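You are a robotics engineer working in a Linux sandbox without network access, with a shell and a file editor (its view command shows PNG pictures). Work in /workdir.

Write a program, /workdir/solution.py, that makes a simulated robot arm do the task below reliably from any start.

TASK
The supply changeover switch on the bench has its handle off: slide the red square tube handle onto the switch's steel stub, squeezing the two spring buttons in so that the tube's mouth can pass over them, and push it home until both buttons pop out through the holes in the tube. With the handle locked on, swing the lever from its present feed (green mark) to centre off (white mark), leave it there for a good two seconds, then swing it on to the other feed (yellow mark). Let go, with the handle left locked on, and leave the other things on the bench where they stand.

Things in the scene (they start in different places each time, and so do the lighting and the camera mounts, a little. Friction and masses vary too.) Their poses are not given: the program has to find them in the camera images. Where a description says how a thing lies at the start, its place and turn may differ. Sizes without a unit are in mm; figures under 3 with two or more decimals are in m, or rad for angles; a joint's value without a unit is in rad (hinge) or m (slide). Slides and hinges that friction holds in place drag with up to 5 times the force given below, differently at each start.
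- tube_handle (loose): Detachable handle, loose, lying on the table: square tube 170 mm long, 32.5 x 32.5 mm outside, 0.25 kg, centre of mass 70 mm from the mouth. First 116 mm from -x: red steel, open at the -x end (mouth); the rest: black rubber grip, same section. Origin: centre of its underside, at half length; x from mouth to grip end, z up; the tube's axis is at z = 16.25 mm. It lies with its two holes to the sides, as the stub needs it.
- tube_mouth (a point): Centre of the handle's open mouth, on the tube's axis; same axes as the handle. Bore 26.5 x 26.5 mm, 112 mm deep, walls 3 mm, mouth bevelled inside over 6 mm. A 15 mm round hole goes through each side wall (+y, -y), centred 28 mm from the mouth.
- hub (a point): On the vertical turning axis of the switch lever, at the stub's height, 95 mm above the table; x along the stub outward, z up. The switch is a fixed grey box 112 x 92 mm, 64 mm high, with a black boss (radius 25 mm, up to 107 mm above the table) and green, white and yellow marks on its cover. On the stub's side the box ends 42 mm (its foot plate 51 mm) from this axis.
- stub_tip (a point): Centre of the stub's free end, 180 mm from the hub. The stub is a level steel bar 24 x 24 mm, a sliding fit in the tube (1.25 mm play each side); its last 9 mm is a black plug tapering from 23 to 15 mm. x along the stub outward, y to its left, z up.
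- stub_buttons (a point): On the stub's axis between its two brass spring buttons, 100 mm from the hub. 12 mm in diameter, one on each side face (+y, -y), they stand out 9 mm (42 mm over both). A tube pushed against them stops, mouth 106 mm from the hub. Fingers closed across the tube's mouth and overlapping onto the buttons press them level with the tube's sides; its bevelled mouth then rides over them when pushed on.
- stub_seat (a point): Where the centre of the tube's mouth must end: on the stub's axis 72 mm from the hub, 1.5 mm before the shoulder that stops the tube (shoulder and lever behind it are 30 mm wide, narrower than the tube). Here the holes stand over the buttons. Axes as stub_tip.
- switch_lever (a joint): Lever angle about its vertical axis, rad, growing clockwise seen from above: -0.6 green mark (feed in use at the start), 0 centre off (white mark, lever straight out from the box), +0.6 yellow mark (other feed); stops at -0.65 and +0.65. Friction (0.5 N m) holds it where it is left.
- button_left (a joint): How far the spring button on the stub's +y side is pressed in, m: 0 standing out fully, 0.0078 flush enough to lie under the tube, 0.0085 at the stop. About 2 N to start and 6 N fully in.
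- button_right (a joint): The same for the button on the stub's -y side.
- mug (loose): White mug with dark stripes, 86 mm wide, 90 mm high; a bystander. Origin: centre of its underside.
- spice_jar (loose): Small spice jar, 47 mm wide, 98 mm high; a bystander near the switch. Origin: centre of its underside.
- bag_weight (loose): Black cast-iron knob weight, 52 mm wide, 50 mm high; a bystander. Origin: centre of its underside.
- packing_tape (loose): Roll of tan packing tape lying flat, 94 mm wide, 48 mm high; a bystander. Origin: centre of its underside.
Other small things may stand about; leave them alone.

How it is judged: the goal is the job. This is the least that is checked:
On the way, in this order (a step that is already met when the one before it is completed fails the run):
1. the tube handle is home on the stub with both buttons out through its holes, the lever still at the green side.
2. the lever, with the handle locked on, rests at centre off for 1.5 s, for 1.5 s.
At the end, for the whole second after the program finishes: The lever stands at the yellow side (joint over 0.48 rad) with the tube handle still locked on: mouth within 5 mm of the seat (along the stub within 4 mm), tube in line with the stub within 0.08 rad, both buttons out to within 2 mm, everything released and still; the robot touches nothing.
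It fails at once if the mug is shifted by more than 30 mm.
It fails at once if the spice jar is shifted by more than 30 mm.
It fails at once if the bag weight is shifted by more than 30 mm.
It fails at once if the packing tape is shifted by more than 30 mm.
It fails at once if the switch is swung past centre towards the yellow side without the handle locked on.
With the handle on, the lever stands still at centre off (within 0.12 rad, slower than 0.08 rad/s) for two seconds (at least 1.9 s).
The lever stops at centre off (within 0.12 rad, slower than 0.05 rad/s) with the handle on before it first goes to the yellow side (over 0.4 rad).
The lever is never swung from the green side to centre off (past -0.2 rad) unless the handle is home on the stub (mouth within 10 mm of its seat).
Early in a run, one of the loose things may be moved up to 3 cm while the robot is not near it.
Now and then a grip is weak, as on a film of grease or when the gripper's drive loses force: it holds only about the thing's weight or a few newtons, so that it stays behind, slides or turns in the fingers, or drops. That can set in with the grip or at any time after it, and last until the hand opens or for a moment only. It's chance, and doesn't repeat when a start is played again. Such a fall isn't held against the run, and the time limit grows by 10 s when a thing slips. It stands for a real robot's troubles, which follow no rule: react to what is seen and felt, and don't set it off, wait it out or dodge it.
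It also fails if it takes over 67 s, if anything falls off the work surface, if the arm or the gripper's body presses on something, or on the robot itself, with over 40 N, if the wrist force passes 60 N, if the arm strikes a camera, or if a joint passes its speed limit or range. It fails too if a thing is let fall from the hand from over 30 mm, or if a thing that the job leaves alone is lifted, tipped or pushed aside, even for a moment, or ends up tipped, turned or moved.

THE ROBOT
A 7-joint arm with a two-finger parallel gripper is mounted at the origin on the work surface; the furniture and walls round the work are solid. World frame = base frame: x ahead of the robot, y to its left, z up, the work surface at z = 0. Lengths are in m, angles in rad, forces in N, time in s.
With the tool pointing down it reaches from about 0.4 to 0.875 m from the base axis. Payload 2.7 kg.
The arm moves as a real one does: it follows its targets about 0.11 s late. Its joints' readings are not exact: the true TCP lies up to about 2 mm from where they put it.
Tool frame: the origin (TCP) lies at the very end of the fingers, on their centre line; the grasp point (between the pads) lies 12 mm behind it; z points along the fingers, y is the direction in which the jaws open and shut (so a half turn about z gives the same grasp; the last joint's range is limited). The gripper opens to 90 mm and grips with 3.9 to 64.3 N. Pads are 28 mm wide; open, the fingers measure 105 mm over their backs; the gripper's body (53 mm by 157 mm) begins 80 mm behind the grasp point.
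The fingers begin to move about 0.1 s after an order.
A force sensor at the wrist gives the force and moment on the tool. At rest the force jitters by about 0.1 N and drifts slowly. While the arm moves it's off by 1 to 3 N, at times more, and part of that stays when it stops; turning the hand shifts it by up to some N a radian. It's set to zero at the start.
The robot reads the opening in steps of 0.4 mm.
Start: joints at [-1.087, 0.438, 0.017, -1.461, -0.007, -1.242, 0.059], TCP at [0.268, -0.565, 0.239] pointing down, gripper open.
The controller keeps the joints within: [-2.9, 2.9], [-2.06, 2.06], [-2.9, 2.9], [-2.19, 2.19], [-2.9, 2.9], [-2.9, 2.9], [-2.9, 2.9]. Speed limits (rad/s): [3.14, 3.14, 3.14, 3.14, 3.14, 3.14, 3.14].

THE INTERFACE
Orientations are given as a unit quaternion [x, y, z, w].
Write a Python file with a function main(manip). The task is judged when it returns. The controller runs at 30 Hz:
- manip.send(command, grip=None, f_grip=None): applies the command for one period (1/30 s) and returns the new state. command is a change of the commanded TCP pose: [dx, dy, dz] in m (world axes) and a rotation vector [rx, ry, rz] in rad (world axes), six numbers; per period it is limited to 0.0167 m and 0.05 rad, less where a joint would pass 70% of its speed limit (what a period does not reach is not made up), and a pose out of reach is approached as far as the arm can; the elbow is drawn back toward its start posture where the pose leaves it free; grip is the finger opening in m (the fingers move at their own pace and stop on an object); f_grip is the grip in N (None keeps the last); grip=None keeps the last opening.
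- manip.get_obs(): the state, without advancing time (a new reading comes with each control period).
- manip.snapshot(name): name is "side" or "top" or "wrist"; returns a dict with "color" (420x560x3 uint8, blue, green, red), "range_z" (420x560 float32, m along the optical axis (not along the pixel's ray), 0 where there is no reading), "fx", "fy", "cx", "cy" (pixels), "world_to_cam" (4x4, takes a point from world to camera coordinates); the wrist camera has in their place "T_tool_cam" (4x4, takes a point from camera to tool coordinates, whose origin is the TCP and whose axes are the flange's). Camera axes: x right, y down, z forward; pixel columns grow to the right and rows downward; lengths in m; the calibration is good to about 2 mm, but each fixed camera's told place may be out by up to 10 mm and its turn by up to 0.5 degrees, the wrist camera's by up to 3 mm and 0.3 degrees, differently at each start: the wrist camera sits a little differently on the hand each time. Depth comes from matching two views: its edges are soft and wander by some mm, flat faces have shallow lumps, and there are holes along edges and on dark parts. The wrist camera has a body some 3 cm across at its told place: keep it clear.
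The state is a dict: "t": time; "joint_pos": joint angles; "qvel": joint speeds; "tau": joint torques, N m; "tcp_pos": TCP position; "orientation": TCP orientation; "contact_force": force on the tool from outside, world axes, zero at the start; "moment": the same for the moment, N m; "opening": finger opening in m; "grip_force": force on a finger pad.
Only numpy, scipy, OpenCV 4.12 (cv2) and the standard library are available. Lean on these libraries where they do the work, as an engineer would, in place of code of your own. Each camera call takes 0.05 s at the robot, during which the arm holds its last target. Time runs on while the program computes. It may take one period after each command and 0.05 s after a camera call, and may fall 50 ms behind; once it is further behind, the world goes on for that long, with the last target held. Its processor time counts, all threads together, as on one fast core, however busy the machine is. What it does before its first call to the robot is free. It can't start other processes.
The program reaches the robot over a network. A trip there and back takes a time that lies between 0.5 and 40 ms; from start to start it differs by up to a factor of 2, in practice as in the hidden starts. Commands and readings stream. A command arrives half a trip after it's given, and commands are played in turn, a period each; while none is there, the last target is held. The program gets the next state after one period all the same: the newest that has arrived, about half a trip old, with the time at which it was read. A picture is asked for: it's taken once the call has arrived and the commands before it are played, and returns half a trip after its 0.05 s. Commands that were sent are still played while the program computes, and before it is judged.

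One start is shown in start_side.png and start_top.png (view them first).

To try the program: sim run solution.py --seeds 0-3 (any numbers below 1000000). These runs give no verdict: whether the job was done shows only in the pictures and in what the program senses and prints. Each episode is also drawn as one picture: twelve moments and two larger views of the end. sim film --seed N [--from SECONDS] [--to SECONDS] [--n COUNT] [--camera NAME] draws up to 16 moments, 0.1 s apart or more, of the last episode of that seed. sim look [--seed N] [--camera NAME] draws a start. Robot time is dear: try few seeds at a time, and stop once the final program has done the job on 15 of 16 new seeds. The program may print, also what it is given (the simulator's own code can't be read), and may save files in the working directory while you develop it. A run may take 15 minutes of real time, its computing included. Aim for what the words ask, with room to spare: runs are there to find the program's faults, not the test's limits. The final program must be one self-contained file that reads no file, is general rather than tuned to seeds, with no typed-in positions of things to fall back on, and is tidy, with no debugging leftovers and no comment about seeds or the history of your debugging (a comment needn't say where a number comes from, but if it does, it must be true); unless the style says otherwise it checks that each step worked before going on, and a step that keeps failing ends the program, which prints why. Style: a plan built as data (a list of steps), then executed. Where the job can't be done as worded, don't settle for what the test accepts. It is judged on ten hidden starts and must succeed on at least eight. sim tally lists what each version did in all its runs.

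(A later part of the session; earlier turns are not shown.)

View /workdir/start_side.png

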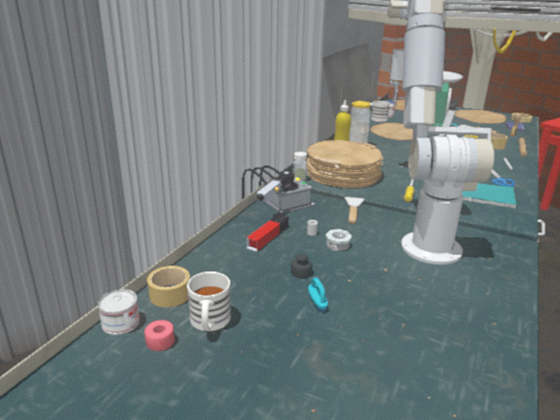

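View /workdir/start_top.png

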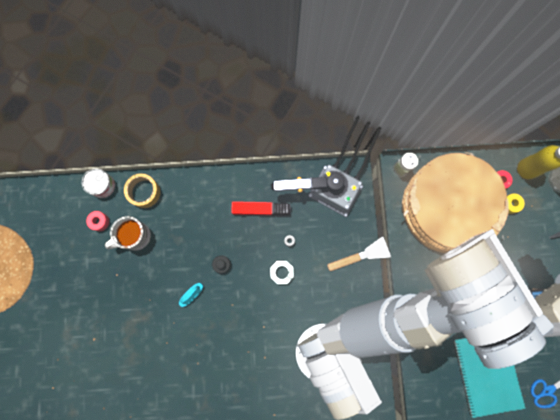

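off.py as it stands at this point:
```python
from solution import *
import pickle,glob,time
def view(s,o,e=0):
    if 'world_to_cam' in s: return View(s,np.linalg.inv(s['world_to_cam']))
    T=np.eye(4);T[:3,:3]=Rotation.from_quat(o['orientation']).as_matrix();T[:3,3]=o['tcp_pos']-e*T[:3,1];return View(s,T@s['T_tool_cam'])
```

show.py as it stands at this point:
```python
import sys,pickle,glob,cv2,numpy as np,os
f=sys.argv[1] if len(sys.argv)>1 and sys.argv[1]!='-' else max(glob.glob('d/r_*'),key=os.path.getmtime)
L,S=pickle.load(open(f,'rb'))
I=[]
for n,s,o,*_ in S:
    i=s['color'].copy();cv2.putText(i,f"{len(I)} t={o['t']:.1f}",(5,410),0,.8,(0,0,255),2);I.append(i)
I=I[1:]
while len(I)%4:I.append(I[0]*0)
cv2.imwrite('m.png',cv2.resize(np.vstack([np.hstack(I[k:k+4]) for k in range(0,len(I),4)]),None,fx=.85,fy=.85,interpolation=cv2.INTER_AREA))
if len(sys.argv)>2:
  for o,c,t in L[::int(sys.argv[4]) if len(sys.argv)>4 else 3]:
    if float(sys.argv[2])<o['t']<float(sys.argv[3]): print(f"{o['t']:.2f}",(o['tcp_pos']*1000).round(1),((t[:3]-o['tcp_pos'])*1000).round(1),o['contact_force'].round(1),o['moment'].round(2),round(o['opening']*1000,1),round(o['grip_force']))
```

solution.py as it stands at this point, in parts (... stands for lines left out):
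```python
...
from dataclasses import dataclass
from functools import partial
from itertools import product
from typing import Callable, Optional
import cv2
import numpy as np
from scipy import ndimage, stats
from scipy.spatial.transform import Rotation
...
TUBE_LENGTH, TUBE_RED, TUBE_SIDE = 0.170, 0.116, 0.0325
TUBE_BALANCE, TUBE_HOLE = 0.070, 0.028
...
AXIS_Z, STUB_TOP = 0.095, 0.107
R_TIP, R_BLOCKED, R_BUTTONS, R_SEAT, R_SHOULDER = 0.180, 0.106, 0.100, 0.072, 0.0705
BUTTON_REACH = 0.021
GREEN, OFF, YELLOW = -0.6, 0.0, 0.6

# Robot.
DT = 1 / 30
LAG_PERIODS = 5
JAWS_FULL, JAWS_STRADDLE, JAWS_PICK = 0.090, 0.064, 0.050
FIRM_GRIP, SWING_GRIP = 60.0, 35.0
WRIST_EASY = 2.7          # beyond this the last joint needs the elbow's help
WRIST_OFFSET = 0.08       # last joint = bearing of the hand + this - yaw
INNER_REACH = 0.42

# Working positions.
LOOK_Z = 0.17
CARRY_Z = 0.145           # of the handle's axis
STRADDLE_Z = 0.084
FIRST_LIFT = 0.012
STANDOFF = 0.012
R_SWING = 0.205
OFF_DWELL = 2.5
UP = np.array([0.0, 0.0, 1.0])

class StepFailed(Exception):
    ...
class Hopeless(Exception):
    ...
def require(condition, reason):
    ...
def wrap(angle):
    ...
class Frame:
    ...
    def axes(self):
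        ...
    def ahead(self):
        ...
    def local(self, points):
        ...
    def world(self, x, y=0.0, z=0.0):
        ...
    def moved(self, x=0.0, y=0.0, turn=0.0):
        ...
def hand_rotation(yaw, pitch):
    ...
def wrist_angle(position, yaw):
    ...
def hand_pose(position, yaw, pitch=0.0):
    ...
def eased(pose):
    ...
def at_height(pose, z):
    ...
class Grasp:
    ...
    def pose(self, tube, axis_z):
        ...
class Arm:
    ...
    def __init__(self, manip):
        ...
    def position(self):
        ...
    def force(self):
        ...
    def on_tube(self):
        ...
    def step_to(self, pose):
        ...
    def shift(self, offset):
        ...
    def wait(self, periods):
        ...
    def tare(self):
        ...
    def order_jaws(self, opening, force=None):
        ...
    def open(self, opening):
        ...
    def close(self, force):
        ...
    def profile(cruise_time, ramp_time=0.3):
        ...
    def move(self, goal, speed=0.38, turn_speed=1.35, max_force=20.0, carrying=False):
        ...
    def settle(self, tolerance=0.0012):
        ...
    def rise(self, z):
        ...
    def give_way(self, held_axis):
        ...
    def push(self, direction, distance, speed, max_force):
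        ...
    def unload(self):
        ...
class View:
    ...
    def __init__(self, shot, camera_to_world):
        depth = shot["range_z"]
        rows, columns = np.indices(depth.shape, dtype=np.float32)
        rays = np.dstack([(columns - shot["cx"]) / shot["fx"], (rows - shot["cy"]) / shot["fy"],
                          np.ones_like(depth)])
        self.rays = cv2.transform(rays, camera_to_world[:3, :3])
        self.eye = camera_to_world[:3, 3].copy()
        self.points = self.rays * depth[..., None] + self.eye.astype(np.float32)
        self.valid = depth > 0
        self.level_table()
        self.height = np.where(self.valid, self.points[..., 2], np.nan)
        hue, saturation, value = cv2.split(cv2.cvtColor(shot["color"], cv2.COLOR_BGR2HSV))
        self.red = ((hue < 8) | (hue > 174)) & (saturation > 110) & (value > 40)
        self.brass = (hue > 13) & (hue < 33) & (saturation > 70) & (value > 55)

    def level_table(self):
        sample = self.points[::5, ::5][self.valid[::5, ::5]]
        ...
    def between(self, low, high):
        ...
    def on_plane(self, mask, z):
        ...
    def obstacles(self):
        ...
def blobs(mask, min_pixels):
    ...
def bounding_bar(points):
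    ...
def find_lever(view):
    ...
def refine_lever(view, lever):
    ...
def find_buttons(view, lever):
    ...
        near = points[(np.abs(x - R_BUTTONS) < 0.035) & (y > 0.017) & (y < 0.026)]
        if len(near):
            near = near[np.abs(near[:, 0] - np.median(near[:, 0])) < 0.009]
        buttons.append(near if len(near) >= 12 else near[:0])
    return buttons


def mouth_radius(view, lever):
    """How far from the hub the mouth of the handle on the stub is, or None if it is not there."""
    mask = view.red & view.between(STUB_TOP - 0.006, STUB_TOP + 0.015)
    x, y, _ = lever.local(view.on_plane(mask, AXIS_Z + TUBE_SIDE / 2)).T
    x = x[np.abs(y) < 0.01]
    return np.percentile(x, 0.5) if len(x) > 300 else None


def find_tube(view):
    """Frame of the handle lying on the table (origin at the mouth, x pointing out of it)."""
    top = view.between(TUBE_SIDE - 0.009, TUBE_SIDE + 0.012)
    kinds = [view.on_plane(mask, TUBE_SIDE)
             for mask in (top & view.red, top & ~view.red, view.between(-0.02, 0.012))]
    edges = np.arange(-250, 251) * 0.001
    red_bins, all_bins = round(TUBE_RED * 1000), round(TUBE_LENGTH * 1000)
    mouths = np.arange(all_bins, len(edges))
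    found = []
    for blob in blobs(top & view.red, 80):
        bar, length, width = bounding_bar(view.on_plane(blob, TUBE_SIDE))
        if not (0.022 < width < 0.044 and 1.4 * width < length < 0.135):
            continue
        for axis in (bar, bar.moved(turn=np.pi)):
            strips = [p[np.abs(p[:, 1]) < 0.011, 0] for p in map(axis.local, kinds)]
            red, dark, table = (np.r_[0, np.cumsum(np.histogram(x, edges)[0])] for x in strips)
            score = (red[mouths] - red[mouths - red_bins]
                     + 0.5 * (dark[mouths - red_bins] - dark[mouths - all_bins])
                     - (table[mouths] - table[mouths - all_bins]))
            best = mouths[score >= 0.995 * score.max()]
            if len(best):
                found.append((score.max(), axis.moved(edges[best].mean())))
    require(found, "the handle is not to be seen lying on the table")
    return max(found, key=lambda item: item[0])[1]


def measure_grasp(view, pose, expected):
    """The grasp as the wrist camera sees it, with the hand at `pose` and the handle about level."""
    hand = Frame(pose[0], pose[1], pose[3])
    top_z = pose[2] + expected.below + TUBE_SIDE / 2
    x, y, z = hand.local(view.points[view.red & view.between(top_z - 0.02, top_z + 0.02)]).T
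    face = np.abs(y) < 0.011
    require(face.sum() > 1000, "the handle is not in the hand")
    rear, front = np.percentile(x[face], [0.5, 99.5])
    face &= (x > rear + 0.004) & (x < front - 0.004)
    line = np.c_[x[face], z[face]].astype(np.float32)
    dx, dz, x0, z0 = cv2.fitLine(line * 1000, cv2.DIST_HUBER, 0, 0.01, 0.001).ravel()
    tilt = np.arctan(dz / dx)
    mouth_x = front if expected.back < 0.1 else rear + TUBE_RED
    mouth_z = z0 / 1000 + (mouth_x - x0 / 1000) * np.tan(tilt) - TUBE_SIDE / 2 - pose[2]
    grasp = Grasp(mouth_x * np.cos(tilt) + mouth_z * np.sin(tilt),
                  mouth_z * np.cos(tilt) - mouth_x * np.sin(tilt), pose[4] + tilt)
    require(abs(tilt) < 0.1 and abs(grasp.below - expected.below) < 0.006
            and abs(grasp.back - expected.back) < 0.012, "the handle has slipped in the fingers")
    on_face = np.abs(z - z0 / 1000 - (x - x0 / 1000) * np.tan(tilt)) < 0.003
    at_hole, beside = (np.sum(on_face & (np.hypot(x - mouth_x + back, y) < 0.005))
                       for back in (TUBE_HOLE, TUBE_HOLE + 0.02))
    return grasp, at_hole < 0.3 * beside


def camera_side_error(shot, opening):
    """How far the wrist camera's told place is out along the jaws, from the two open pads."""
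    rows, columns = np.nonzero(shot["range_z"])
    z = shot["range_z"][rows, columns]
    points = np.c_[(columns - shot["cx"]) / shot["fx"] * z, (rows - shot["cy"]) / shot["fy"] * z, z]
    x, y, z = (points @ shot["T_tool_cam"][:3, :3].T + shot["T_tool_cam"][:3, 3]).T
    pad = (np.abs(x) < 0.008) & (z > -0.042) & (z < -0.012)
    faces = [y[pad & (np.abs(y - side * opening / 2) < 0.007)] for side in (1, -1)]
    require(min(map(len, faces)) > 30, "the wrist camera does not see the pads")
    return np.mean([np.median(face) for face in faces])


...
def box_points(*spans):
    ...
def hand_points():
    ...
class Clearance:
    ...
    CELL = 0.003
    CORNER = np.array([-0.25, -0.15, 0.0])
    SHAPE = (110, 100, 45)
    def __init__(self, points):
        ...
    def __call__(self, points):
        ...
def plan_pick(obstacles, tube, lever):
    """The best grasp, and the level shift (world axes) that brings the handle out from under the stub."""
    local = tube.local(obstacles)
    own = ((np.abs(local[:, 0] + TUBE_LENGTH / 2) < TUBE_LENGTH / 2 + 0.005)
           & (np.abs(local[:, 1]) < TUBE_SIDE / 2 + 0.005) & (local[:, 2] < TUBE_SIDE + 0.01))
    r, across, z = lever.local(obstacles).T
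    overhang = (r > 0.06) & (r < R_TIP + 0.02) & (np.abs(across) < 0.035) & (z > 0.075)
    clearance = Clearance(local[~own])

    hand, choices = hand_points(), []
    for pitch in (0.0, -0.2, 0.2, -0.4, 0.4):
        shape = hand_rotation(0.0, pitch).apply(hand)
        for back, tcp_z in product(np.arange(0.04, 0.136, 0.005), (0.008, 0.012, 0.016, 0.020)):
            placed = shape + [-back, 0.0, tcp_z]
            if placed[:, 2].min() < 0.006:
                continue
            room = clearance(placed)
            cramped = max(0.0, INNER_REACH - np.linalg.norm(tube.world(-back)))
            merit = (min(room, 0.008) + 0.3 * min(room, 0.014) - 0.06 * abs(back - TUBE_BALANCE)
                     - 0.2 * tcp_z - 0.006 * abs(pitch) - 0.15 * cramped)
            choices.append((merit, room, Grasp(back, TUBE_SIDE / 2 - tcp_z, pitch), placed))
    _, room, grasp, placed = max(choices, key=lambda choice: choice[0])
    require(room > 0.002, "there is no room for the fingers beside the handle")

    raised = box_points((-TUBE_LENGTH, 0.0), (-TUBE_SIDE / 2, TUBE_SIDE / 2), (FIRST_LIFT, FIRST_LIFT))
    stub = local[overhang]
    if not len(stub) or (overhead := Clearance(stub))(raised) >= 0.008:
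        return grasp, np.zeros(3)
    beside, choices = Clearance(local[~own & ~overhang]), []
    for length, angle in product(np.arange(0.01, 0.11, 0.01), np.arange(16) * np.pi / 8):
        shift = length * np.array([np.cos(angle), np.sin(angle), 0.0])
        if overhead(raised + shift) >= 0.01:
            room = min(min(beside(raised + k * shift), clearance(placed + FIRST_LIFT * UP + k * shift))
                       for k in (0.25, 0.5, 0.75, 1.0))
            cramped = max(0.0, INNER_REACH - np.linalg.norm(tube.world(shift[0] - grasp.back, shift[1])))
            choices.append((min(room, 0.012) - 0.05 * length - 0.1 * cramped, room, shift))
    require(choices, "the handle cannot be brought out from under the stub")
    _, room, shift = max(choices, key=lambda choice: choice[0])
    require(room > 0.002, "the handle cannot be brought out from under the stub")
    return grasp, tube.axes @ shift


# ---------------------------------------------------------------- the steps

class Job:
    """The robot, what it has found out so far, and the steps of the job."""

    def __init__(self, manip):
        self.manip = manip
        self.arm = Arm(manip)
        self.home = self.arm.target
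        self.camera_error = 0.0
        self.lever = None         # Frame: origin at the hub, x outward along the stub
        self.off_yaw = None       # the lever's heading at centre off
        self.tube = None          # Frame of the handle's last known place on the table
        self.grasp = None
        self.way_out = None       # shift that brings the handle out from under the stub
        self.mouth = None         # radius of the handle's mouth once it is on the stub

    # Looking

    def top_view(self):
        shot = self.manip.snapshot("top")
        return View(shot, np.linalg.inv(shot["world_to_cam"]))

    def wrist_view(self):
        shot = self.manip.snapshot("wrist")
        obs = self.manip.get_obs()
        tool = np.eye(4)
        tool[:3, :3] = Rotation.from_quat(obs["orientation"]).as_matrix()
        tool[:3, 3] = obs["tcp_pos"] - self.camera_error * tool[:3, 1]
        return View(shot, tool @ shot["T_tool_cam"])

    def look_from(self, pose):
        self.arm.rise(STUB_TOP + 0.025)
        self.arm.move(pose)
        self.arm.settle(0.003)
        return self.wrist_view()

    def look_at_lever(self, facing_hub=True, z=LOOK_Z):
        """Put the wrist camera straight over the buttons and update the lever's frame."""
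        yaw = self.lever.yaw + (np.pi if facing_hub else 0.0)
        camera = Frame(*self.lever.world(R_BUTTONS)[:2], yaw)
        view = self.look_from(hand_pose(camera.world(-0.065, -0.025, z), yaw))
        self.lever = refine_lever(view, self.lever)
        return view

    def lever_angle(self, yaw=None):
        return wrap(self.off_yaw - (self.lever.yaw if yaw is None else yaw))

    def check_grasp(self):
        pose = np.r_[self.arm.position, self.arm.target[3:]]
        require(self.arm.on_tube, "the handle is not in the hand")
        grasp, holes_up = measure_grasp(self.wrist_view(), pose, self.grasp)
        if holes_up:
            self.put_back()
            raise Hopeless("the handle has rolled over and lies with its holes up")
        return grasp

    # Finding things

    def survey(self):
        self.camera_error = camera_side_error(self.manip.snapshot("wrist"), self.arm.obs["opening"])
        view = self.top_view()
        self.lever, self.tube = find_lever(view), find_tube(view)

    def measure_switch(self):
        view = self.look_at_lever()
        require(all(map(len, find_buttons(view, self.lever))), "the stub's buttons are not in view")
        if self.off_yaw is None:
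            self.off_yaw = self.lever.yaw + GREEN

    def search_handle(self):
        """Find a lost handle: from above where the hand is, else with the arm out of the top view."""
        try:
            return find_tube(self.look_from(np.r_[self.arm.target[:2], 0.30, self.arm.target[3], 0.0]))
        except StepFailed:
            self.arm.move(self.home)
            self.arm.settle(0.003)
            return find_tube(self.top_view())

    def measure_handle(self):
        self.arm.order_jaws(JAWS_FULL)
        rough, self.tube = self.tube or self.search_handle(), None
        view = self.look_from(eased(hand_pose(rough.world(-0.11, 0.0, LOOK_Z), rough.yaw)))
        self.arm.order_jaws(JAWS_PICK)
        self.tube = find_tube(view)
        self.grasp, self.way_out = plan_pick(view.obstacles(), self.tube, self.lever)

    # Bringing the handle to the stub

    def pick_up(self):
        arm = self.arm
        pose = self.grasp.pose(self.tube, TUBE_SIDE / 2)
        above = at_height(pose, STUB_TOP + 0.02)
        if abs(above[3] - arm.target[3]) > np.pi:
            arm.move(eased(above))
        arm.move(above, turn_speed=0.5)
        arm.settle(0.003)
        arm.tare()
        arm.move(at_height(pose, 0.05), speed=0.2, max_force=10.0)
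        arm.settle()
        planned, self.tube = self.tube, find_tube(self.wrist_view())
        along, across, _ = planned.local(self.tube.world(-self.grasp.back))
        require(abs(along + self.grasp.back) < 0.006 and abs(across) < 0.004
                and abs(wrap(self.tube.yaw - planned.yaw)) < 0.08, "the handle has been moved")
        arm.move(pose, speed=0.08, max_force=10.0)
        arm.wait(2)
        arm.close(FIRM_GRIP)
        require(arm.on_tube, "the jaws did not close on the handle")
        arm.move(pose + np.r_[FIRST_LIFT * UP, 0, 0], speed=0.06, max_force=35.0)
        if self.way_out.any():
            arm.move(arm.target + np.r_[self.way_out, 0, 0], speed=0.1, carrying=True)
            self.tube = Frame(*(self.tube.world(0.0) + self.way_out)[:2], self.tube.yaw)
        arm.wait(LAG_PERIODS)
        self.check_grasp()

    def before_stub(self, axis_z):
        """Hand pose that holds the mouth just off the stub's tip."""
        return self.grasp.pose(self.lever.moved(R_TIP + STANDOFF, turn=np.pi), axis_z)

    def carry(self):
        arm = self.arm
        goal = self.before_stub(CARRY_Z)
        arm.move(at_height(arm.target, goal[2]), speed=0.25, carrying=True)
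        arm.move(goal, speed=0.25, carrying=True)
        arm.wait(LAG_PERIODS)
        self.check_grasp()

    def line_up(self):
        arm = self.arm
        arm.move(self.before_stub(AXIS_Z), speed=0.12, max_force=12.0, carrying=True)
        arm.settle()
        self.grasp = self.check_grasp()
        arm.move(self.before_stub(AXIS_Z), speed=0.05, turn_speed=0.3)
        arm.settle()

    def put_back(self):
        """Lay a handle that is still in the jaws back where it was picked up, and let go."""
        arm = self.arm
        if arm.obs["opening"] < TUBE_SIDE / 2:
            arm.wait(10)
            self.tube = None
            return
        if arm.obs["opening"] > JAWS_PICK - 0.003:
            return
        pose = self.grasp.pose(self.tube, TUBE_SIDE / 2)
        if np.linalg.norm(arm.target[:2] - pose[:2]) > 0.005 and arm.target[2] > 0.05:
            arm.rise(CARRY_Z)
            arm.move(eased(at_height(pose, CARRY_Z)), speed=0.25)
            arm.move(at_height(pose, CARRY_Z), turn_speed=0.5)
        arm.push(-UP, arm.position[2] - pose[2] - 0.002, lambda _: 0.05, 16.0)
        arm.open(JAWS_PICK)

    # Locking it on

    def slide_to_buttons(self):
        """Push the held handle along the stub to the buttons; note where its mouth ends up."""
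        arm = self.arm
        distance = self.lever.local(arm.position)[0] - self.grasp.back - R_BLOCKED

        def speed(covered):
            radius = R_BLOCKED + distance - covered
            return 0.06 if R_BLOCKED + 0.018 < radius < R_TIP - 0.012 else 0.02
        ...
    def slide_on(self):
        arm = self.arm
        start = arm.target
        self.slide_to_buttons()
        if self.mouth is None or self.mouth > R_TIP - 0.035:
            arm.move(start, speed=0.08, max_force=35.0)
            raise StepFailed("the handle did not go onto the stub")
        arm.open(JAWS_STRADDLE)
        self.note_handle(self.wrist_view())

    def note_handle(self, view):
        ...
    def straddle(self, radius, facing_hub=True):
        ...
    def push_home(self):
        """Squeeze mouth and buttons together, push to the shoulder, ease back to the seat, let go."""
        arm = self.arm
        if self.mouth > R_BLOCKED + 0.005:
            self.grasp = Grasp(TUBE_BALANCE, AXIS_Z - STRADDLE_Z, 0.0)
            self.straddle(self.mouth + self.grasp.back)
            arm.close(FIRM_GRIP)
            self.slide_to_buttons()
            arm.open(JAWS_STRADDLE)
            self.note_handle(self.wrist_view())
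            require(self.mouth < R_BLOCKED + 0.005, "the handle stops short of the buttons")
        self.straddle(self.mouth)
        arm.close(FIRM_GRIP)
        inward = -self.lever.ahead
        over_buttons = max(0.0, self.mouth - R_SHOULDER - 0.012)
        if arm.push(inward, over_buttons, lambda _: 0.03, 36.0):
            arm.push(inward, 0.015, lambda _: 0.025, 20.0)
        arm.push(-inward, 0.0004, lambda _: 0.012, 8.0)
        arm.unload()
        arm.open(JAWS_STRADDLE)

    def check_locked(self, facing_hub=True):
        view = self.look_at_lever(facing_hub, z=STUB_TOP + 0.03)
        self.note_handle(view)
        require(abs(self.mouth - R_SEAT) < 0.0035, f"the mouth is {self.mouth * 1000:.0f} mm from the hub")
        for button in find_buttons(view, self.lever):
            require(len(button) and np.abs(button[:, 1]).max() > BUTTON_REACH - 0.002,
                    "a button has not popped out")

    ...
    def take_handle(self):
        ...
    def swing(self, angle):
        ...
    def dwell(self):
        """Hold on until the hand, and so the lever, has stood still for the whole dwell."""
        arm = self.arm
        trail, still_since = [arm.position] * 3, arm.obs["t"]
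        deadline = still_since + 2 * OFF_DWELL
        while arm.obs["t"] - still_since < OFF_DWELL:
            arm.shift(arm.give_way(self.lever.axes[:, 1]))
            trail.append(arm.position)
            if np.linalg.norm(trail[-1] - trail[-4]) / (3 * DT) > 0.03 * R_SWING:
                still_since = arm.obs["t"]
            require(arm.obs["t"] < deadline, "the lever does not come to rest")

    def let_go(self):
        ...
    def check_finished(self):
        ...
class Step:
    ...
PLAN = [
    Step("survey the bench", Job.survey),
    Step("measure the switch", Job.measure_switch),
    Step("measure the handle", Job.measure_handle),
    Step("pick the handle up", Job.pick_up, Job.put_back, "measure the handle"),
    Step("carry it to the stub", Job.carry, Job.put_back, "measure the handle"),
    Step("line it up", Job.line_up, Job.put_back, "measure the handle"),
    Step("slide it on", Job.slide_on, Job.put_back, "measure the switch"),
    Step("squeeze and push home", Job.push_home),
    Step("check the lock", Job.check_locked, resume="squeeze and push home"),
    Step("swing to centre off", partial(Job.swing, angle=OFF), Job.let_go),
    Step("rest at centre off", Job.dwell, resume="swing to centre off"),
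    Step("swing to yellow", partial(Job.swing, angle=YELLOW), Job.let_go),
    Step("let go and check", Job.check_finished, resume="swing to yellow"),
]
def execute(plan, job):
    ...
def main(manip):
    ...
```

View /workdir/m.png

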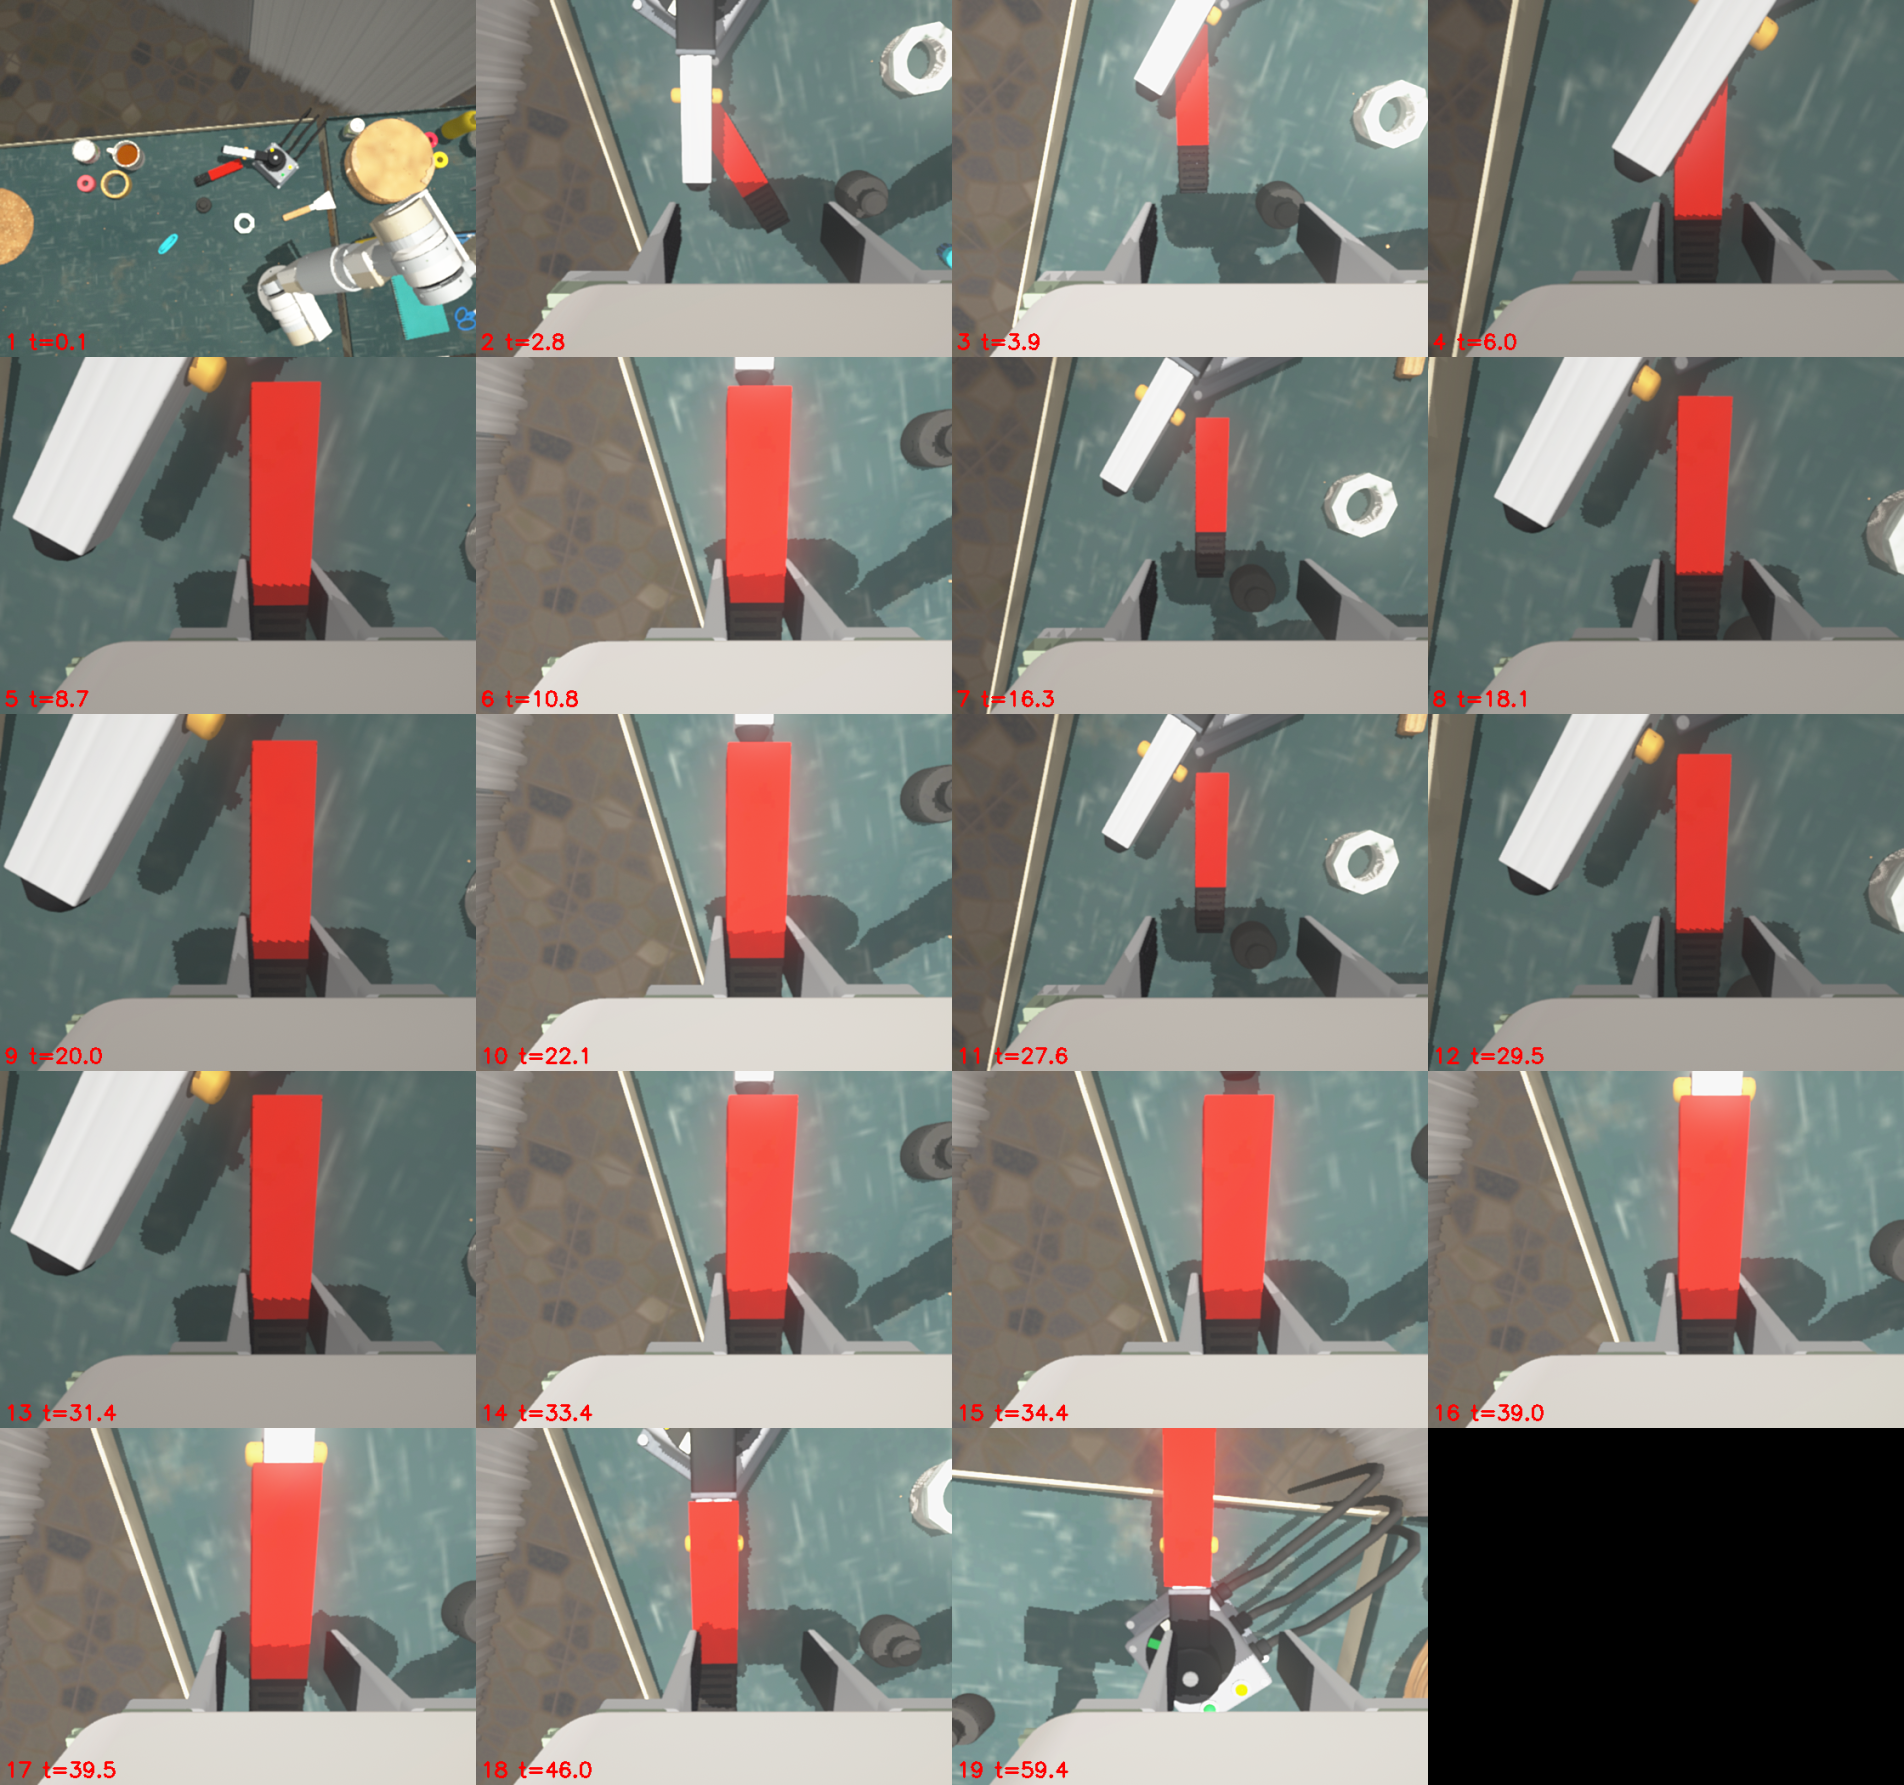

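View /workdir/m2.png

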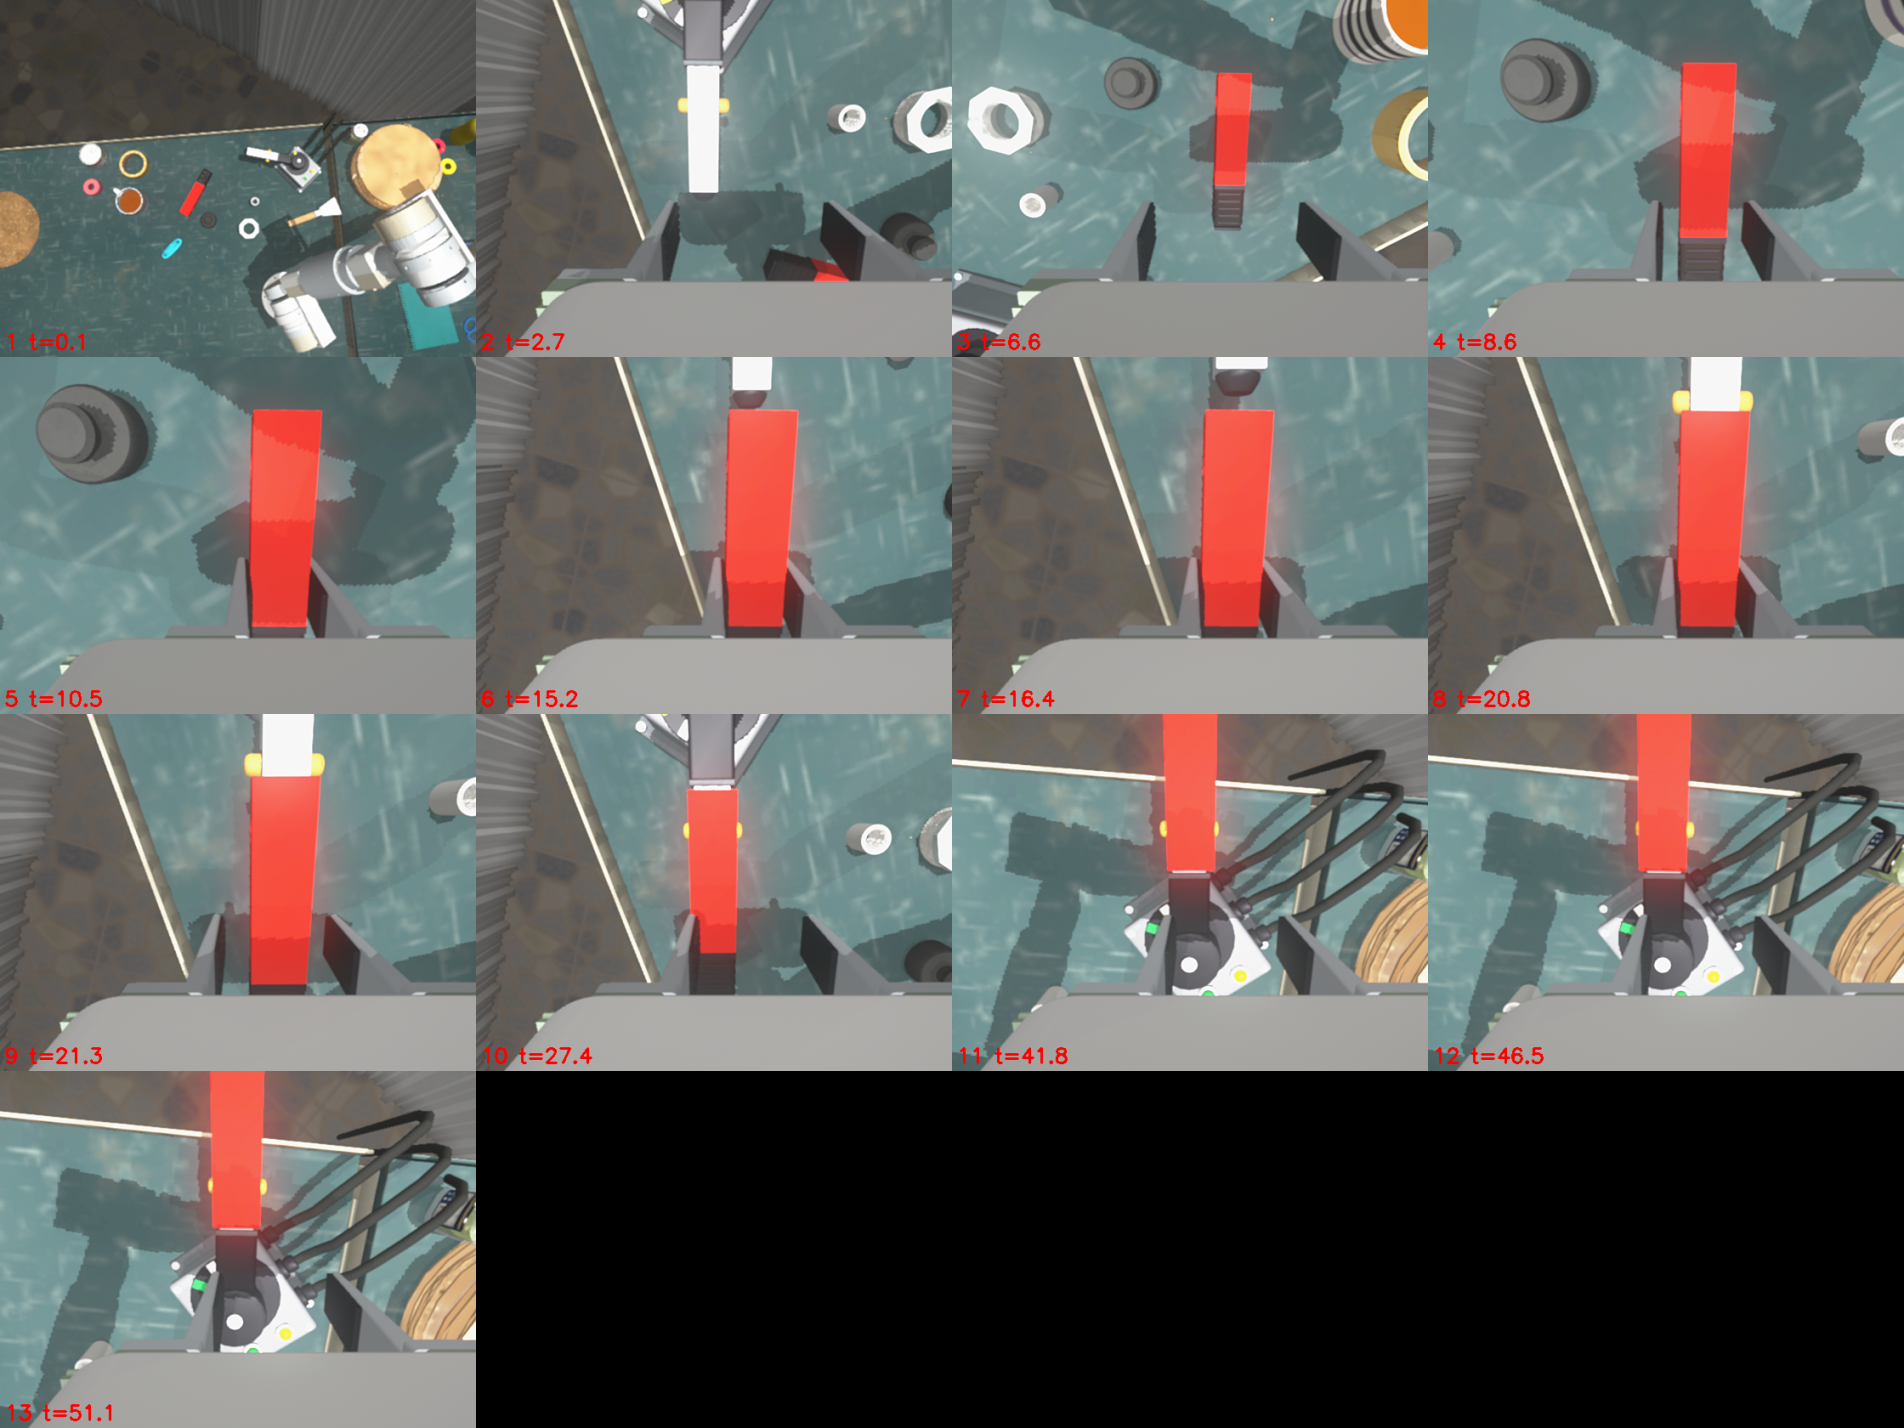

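```bash
cd /workdir; python3 - <<'E'
s=open('solution.py').read()
def rep(a,b):
    global s
    assert s.count(a)==1,(s.count(a),a)
    s=s.replace(a,b)
def between(a,b,new):
    global s
    i=s.index(a);j=s.index(b,i);s=s[:i]+new+s[j:]
rep('''        self.red = ((hue < 8) | (hue > 174)) & (saturation > 110) & (value > 40)
''','''        self.red = ((hue < 8) | (hue > 174)) & (saturation > 110) & (value > 40)
        if self.red.any():      # leave out the red glare that the handle casts on dark parts
            chroma = saturation.astype(np.float32) * value
            self.red &= chroma > 0.33 * np.percentile(chroma[self.red], 90)
''')
between('def mouth_radius','def find_tube','''def mouth_radius(view, lever):
    """How far from the hub the mouth of the handle on the stub is, or None if it is not there."""
    parts = blobs(view.red & view.between(STUB_TOP - 0.012, STUB_TOP + 0.015), 500)
    if not parts:
        return None
    x, y, _ = lever.local(view.on_plane(max(parts, key=np.sum), AXIS_Z + TUBE_SIDE / 2)).T
    x = x[np.abs(y) < 0.01]
    return np.percentile(x, 0.5) if len(x) > 300 else None


''')
between('def measure_grasp','def camera_side_error','''def measure_grasp(view, pose, expected):
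    """The grasp as the wrist camera sees it from `pose`, and whether a hole faces up."""
    top_z = pose[2] + expected.below + TUBE_SIDE / 2
    parts = blobs(view.red & view.between(top_z - 0.04, top_z + 0.04), 1500)
    require(parts, "the handle is not in the hand")
    red = max(parts, key=np.sum)
    x, y, z = (Frame(pose[0], pose[1], pose[3]).local(view.points[red]) - pose[2] * UP).T
    face = np.abs(y) < 0.011
    require(face.sum() > 1000, "the handle is not in the hand")
    line = np.c_[x[face], z[face]].astype(np.float32)
    dx, dz = cv2.fitLine(line * 1000, cv2.DIST_HUBER, 0, 0.01, 0.001).ravel()[:2]
    tilt = np.arctan(dz / dx)
    along, up = x * np.cos(tilt) + z * np.sin(tilt), z * np.cos(tilt) - x * np.sin(tilt)
    top = np.median(up[face])
    face &= np.abs(up - top) < 0.003
    rear, front = np.percentile(along[face], [0.5, 99.5])
    mouth = rear + TUBE_RED if red[:3].any() else front     # the mouth may be out of the picture
    at_hole, beside = (np.sum(face & (np.hypot(along - mouth + back, y) < 0.005))
                       for back in (TUBE_HOLE, TUBE_HOLE + 0.02))
    return Grasp(mouth, top - TUBE_SIDE / 2, pose[4] + tilt), at_hole < 0.3 * beside


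''')
between('    raised = box_points','# ---------------------------------------------------------------- the steps','''    raised = box_points((-TUBE_LENGTH, 0.0), (-TUBE_SIDE / 2, TUBE_SIDE / 2), (FIRST_LIFT, FIRST_LIFT))
    if clearance(raised) >= 0.012:
        return grasp, np.zeros(3)
    beside, choices = Clearance(local[~own & ~overhang]), []
    for length, angle in [(0.0, 0.0), *product(np.arange(1, 11) * 0.01, np.arange(16) * np.pi / 8)]:
        shift = length * np.array([np.cos(angle), np.sin(angle), 0.0])
        way_up = clearance(raised + shift)
        if way_up > 0.004:
            way_out = min(min(beside(raised + k * shift), clearance(placed + FIRST_LIFT * UP + k * shift))
                          for k in (0.25, 0.5, 0.75, 1.0))
            cramped = max(0.0, INNER_REACH - np.linalg.norm(tube.world(shift[0] - grasp.back, shift[1])))
            merit = min(way_up, 0.012) + min(way_out, 0.012) - 0.05 * length - 0.1 * cramped
            if way_out > 0.002:
                choices.append((merit, shift))
    require(choices, "there is no clear way to lift the handle")
    return grasp, tube.axes @ max(choices, key=lambda choice: choice[0])[1]


''')
rep('''"""The best grasp, and the level shift (world axes) that brings the handle out from under the stub."""''','''"""The best grasp, and the level shift (world axes) after which the handle can go straight up."""''')
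rep("# shift that brings the handle out from under the stub","# shift that frees the handle's way up, as from under the stub")
rep("min(room, 0.008) + 0.3 * min(room, 0.014)","min(room, 0.009) + 0.4 * min(room, 0.015)")
between('    def check_grasp','    # Finding things','''    def check_grasp(self, max_turn, max_slide):
        """Measure the grasp anew; a slip within the limits is allowed for from here on."""
        pose = np.r_[self.arm.position, self.arm.target[3:]]
        require(self.arm.on_tube, "the handle is not in the hand")
        seen, holes_up = measure_grasp(self.wrist_view(), pose, self.grasp)
        slide = np.hypot(seen.back - self.grasp.back, seen.below - self.grasp.below)
        require(abs(seen.pitch - self.grasp.pitch) < max_turn and slide < max_slide
                and seen.below > -0.010, "the handle has slipped in the fingers")
        if holes_up:
            self.put_back()
            raise Hopeless("the handle has rolled over and lies with its holes up")
        self.grasp = seen

''')
rep('''        self.arm.order_jaws(JAWS_FULL)
''','''        self.arm.rise(CLEAR_Z)
        self.arm.order_jaws(JAWS_FULL)
''')
rep("self.arm.rise(STUB_TOP + 0.025)","self.arm.rise(CLEAR_Z)")
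rep("at_height(pose, STUB_TOP + 0.02)","at_height(pose, CLEAR_Z)")
rep("z=STUB_TOP + 0.03)","z=CLEAR_Z)")
rep("LOOK_Z = 0.17\n","LOOK_Z = 0.17\nCLEAR_Z = 0.135           # the fingertips pass over the switch and the things round it\n")
rep('''        arm.wait(LAG_PERIODS)
        self.check_grasp()

    def before_stub''','''        arm.wait(LAG_PERIODS)
        require(arm.obs["grip_force"] > 0.7 * FIRM_GRIP, "the grip is weak")
        self.check_grasp(max_turn=0.045, max_slide=0.008)

    def before_stub''')
rep('''        arm.wait(LAG_PERIODS)
        self.check_grasp()

    def line_up''','''        arm.wait(LAG_PERIODS)
        self.check_grasp(max_turn=0.3, max_slide=0.015)

    def line_up''')
between('    def line_up','    # Locking it on','''    def line_up(self):
        arm = self.arm
        for _ in range(3):
            arm.move(self.before_stub(AXIS_Z), speed=0.12, turn_speed=0.5, max_force=12.0, carrying=True)
            arm.settle()
            self.check_grasp(max_turn=0.2, max_slide=0.015)
            miss = self.before_stub(AXIS_Z) - arm.target
            if np.linalg.norm(miss[:3]) < 0.003 and abs(miss[4]) < 0.015:
                arm.move(arm.target + miss, speed=0.05, turn_speed=0.3)
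                return
        raise StepFailed("the handle keeps shifting in the fingers")

    def put_back(self):
        """Lay a handle that is still in the jaws back where it was picked up, and let go."""
        arm = self.arm
        pose = self.grasp.pose(self.tube, TUBE_SIDE / 2)
        if arm.on_tube and np.linalg.norm(arm.target[:2] - pose[:2]) > 0.015 and arm.target[2] > 0.05:
            arm.rise(CARRY_Z)
            arm.move(eased(at_height(pose, CARRY_Z)), speed=0.25)
            arm.move(at_height(pose, CARRY_Z), turn_speed=0.5)
            arm.wait(LAG_PERIODS)
        if arm.on_tube:
            arm.push(-UP, arm.position[2] - pose[2] - 0.026, lambda _: 0.06, 8.0)
            arm.order_jaws(0.0, LIGHT_GRIP)     # lets a tilted handle turn flat on the table
            arm.push(-UP, arm.position[2] - pose[2] - 0.004, lambda _: 0.016, 14.0)
        elif arm.target[2] > 0.06:
            self.tube = None                    # it has fallen
        arm.open(JAWS_PICK)

''')
rep("FIRM_GRIP, SWING_GRIP = 60.0, 35.0","FIRM_GRIP, SWING_GRIP, LIGHT_GRIP = 60.0, 35.0, 15.0")
rep('''            arm.move(start, speed=0.08, max_force=35.0)
            raise StepFailed("the handle did not go onto the stub")
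''','''            arm.move(start, speed=0.08, max_force=35.0)
            arm.wait(LAG_PERIODS)
            self.mouth = mouth_radius(self.wrist_view(), self.lever)
            stayed_on = self.mouth is not None and self.mouth < R_TIP - 0.01
            require(stayed_on, "the handle did not go onto the stub")
''')
rep('''            arm.close(FIRM_GRIP)
            self.slide_to_buttons()''','''            arm.close(LIGHT_GRIP)
            self.slide_to_buttons()''')
rep('''            if np.linalg.norm(trail[-1] - trail[-4]) / (3 * DT) > 0.03 * R_SWING:''','''            if abs((trail[-1] - trail[-4]) @ sideways) / (3 * DT) > 0.03 * R_SWING:''')
rep('''            arm.shift(arm.give_way(self.lever.axes[:, 1]))
            trail''','''            arm.shift(arm.give_way(sideways))
            trail''')
rep('''        deadline = still_since''','''        sideways = self.lever.axes[:, 1]
        deadline = still_since''')
rep('''    def lever_angle(self, yaw=None):
        return wrap(self.off_yaw - (self.lever.yaw if yaw is None else yaw))''','''    def lever_angle(self):
        return wrap(self.off_yaw - self.lever.yaw)''')
open('solution.py','w').write(s)
E
cat > replay.py <<'E'
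from off import *
import sys,os
for f in sys.argv[1:] or sorted(glob.glob('d/r_*')):
    L,S=pickle.load(open(f,'rb'));print(f)
    for n,s,o,l,g,e in S[2:]:
        if n!='wrist':continue
        v=view(s,o,e);l=Frame(*l);out=[]
        eul=Rotation.from_quat(o['orientation']).as_euler('ZYX')
        if abs(o['opening']-.0325)<.003:
            try: G,h=measure_grasp(v,np.r_[o['tcp_pos'],eul[:2]],Grasp(*g));out.append(f'grasp {G.back:.4f} {G.below:.4f} {G.pitch:.3f} {h}')
            except StepFailed as x: out.append(str(x))
        else:
            try:
                t=find_tube(v);out.append(f'tube {t.x:.4f} {t.y:.4f} {t.yaw:.3f}')
                if o['tcp_pos'][2]>.15 and o['t']>3.2: G,w=plan_pick(v.obstacles(),t,l);out.append(f'plan {G.back:.3f} {G.below:.4f} {G.pitch} {w.round(3)}')
            except StepFailed as x: pass
        m=mouth_radius(v,l)
        if m and m<.17: k=refine_lever(v,l);out.append(f'mouth {mouth_radius(v,k):.4f}');out.append([(len(b),round(abs(b[:,1]).max(),4)) for b in find_buttons(v,k) if len(b)])
        print(f"  {o['t']:.1f}",*out)
E
python3 replay.py | sed 's/np.float64//g'
```

```text
d/r_214288843.pkl
  2.8 tube 0.4721 0.1562 5.394
  3.9 tube 0.4752 0.1406 5.390 plan 0.070 -0.0037 0.0 [ 0.04  -0.004  0.   ]
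  6.3 tube 0.4753 0.1421 5.393
  8.8 grasp 0.0678 -0.0047 0.001 False
  10.7 grasp 0.0678 -0.0048 0.002 False
  12.2 grasp 0.0678 -0.0057 0.004 False
  17.3 grasp 0.0682 -0.0050 0.002 False mouth 0.1061 [(197, (0.0214)), (164, (0.0207))]
  17.8 mouth 0.1074 [(204, (0.0217)), (165, (0.0206))]
  26.3 mouth 0.0734 [(126, (0.0209)), (104, (0.0207))]
  39.8 mouth 0.0730 [(109, (0.0213)), (120, (0.0207))]
d/r_214377744.pkl
  2.8 tube 0.4557 0.1186 5.086
  3.9 tube 0.4547 0.1192 5.095 plan 0.110 0.0083 0.0 [-0.046 -0.019  0.   ]
  6.0 tube 0.4545 0.1195 5.100
  8.7 grasp 0.1082 0.0076 -0.003 False
  10.8 grasp 0.1068 0.0066 -0.103 False
  16.3 tube 0.4096 0.1024 5.106 plan 0.110 0.0083 0.0 [0. 0. 0.]
  18.1 tube 0.4095 0.1024 5.103
  20.0 grasp 0.1076 0.0061 -0.089 False
  22.1 grasp 0.1075 0.0066 -0.115 False
  27.6 tube 0.4114 0.1015 5.103 plan 0.110 0.0083 0.0 [0. 0. 0.]
  29.5 tube 0.4117 0.1018 5.103
  31.4 grasp 0.1085 0.0075 -0.003 False
  33.4 grasp 0.1083 0.0085 0.002 False
  34.4 grasp 0.1084 0.0081 0.000 False
  39.0 grasp 0.1088 0.0080 0.000 False mouth 0.1065 [(275, (0.0225)), (178, (0.0198))]
  39.5 mouth 0.1078 [(256, (0.022)), (202, (0.0204))]
  46.0 mouth 0.0731 [(90, (0.0206)), (100, (0.0212))]
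  59.4 mouth 0.0735 [(64, (0.0214)), (104, (0.0203))]
d/r_214412627.pkl
  2.8 tube 0.4471 0.2558 1.173
  5.6 tube 0.4365 0.2770 1.171 plan 0.040 0.0043 0.4 [-0.019 -0.008  0.   ]
  8.6 tube 0.4357 0.2771 1.172
  10.5 grasp 0.0442 0.0025 0.387 False
  14.0 grasp 0.0446 0.0034 0.397 False
  14.9 grasp 0.0446 0.0032 0.402 False
  18.9 grasp 0.0447 0.0034 0.400 False mouth 0.1077 [(205, (0.0212)), (230, (0.0211))]
  19.4 mouth 0.1092 [(230, (0.0217)), (182, (0.0203))]
  25.2 mouth 0.0735 [(89, (0.0207)), (123, (0.0211))]
  38.6 mouth 0.0730 [(93, (0.0211)), (117, (0.0208))]
d/r_214448241.pkl
  2.6
  7.0 tube 0.3684 0.2867 3.354 plan 0.070 0.0083 0.0 [-0.005 -0.03   0.   ]
  9.0 tube 0.3699 0.2874 3.359
  10.9 grasp 0.0668 0.0067 -0.001 False
  16.0 grasp 0.0665 0.0061 -0.005 False
  17.2 grasp 0.0665 0.0060 -0.005 False
  21.7 grasp 0.0668 0.0066 -0.008 False mouth 0.1065 [(208, (0.0213)), (153, (0.02))]
  22.2 mouth 0.1079 [(202, (0.0212)), (149, (0.0199))]
  27.9 mouth 0.0747 [(124, (0.0209)), (85, (0.0202))]
  42.2 mouth 0.0731 [(135, (0.0216)), (77, (0.0197))]
d/r_214493188.pkl
  2.7
  6.6 tube 0.2946 0.3558 2.650 plan 0.095 0.0083 0.0 [-0.023 -0.019  0.   ]
  8.6 tube 0.2938 0.3569 2.645
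  10.5 grasp 0.0954 0.0071 -0.002 False
  15.2 grasp 0.0951 0.0071 -0.005 False
  16.4 grasp 0.0953 0.0066 -0.004 False
  20.8 grasp 0.0954 0.0072 -0.006 False mouth 0.1067 [(214, (0.0214)), (213, (0.0206))]
  21.3 mouth 0.1077 [(236, (0.0214)), (196, (0.0204))]
  27.4 mouth 0.0741 [(102, (0.0201)), (114, (0.021))]
  41.8 mouth 0.0734 [(129, (0.0216)), (76, (0.0197))]
  46.5 mouth 0.0733 [(44, (0.0196)), (122, (0.0211))]
  51.1 mouth 0.0726 [(77, (0.0202)), (119, (0.021))]
```

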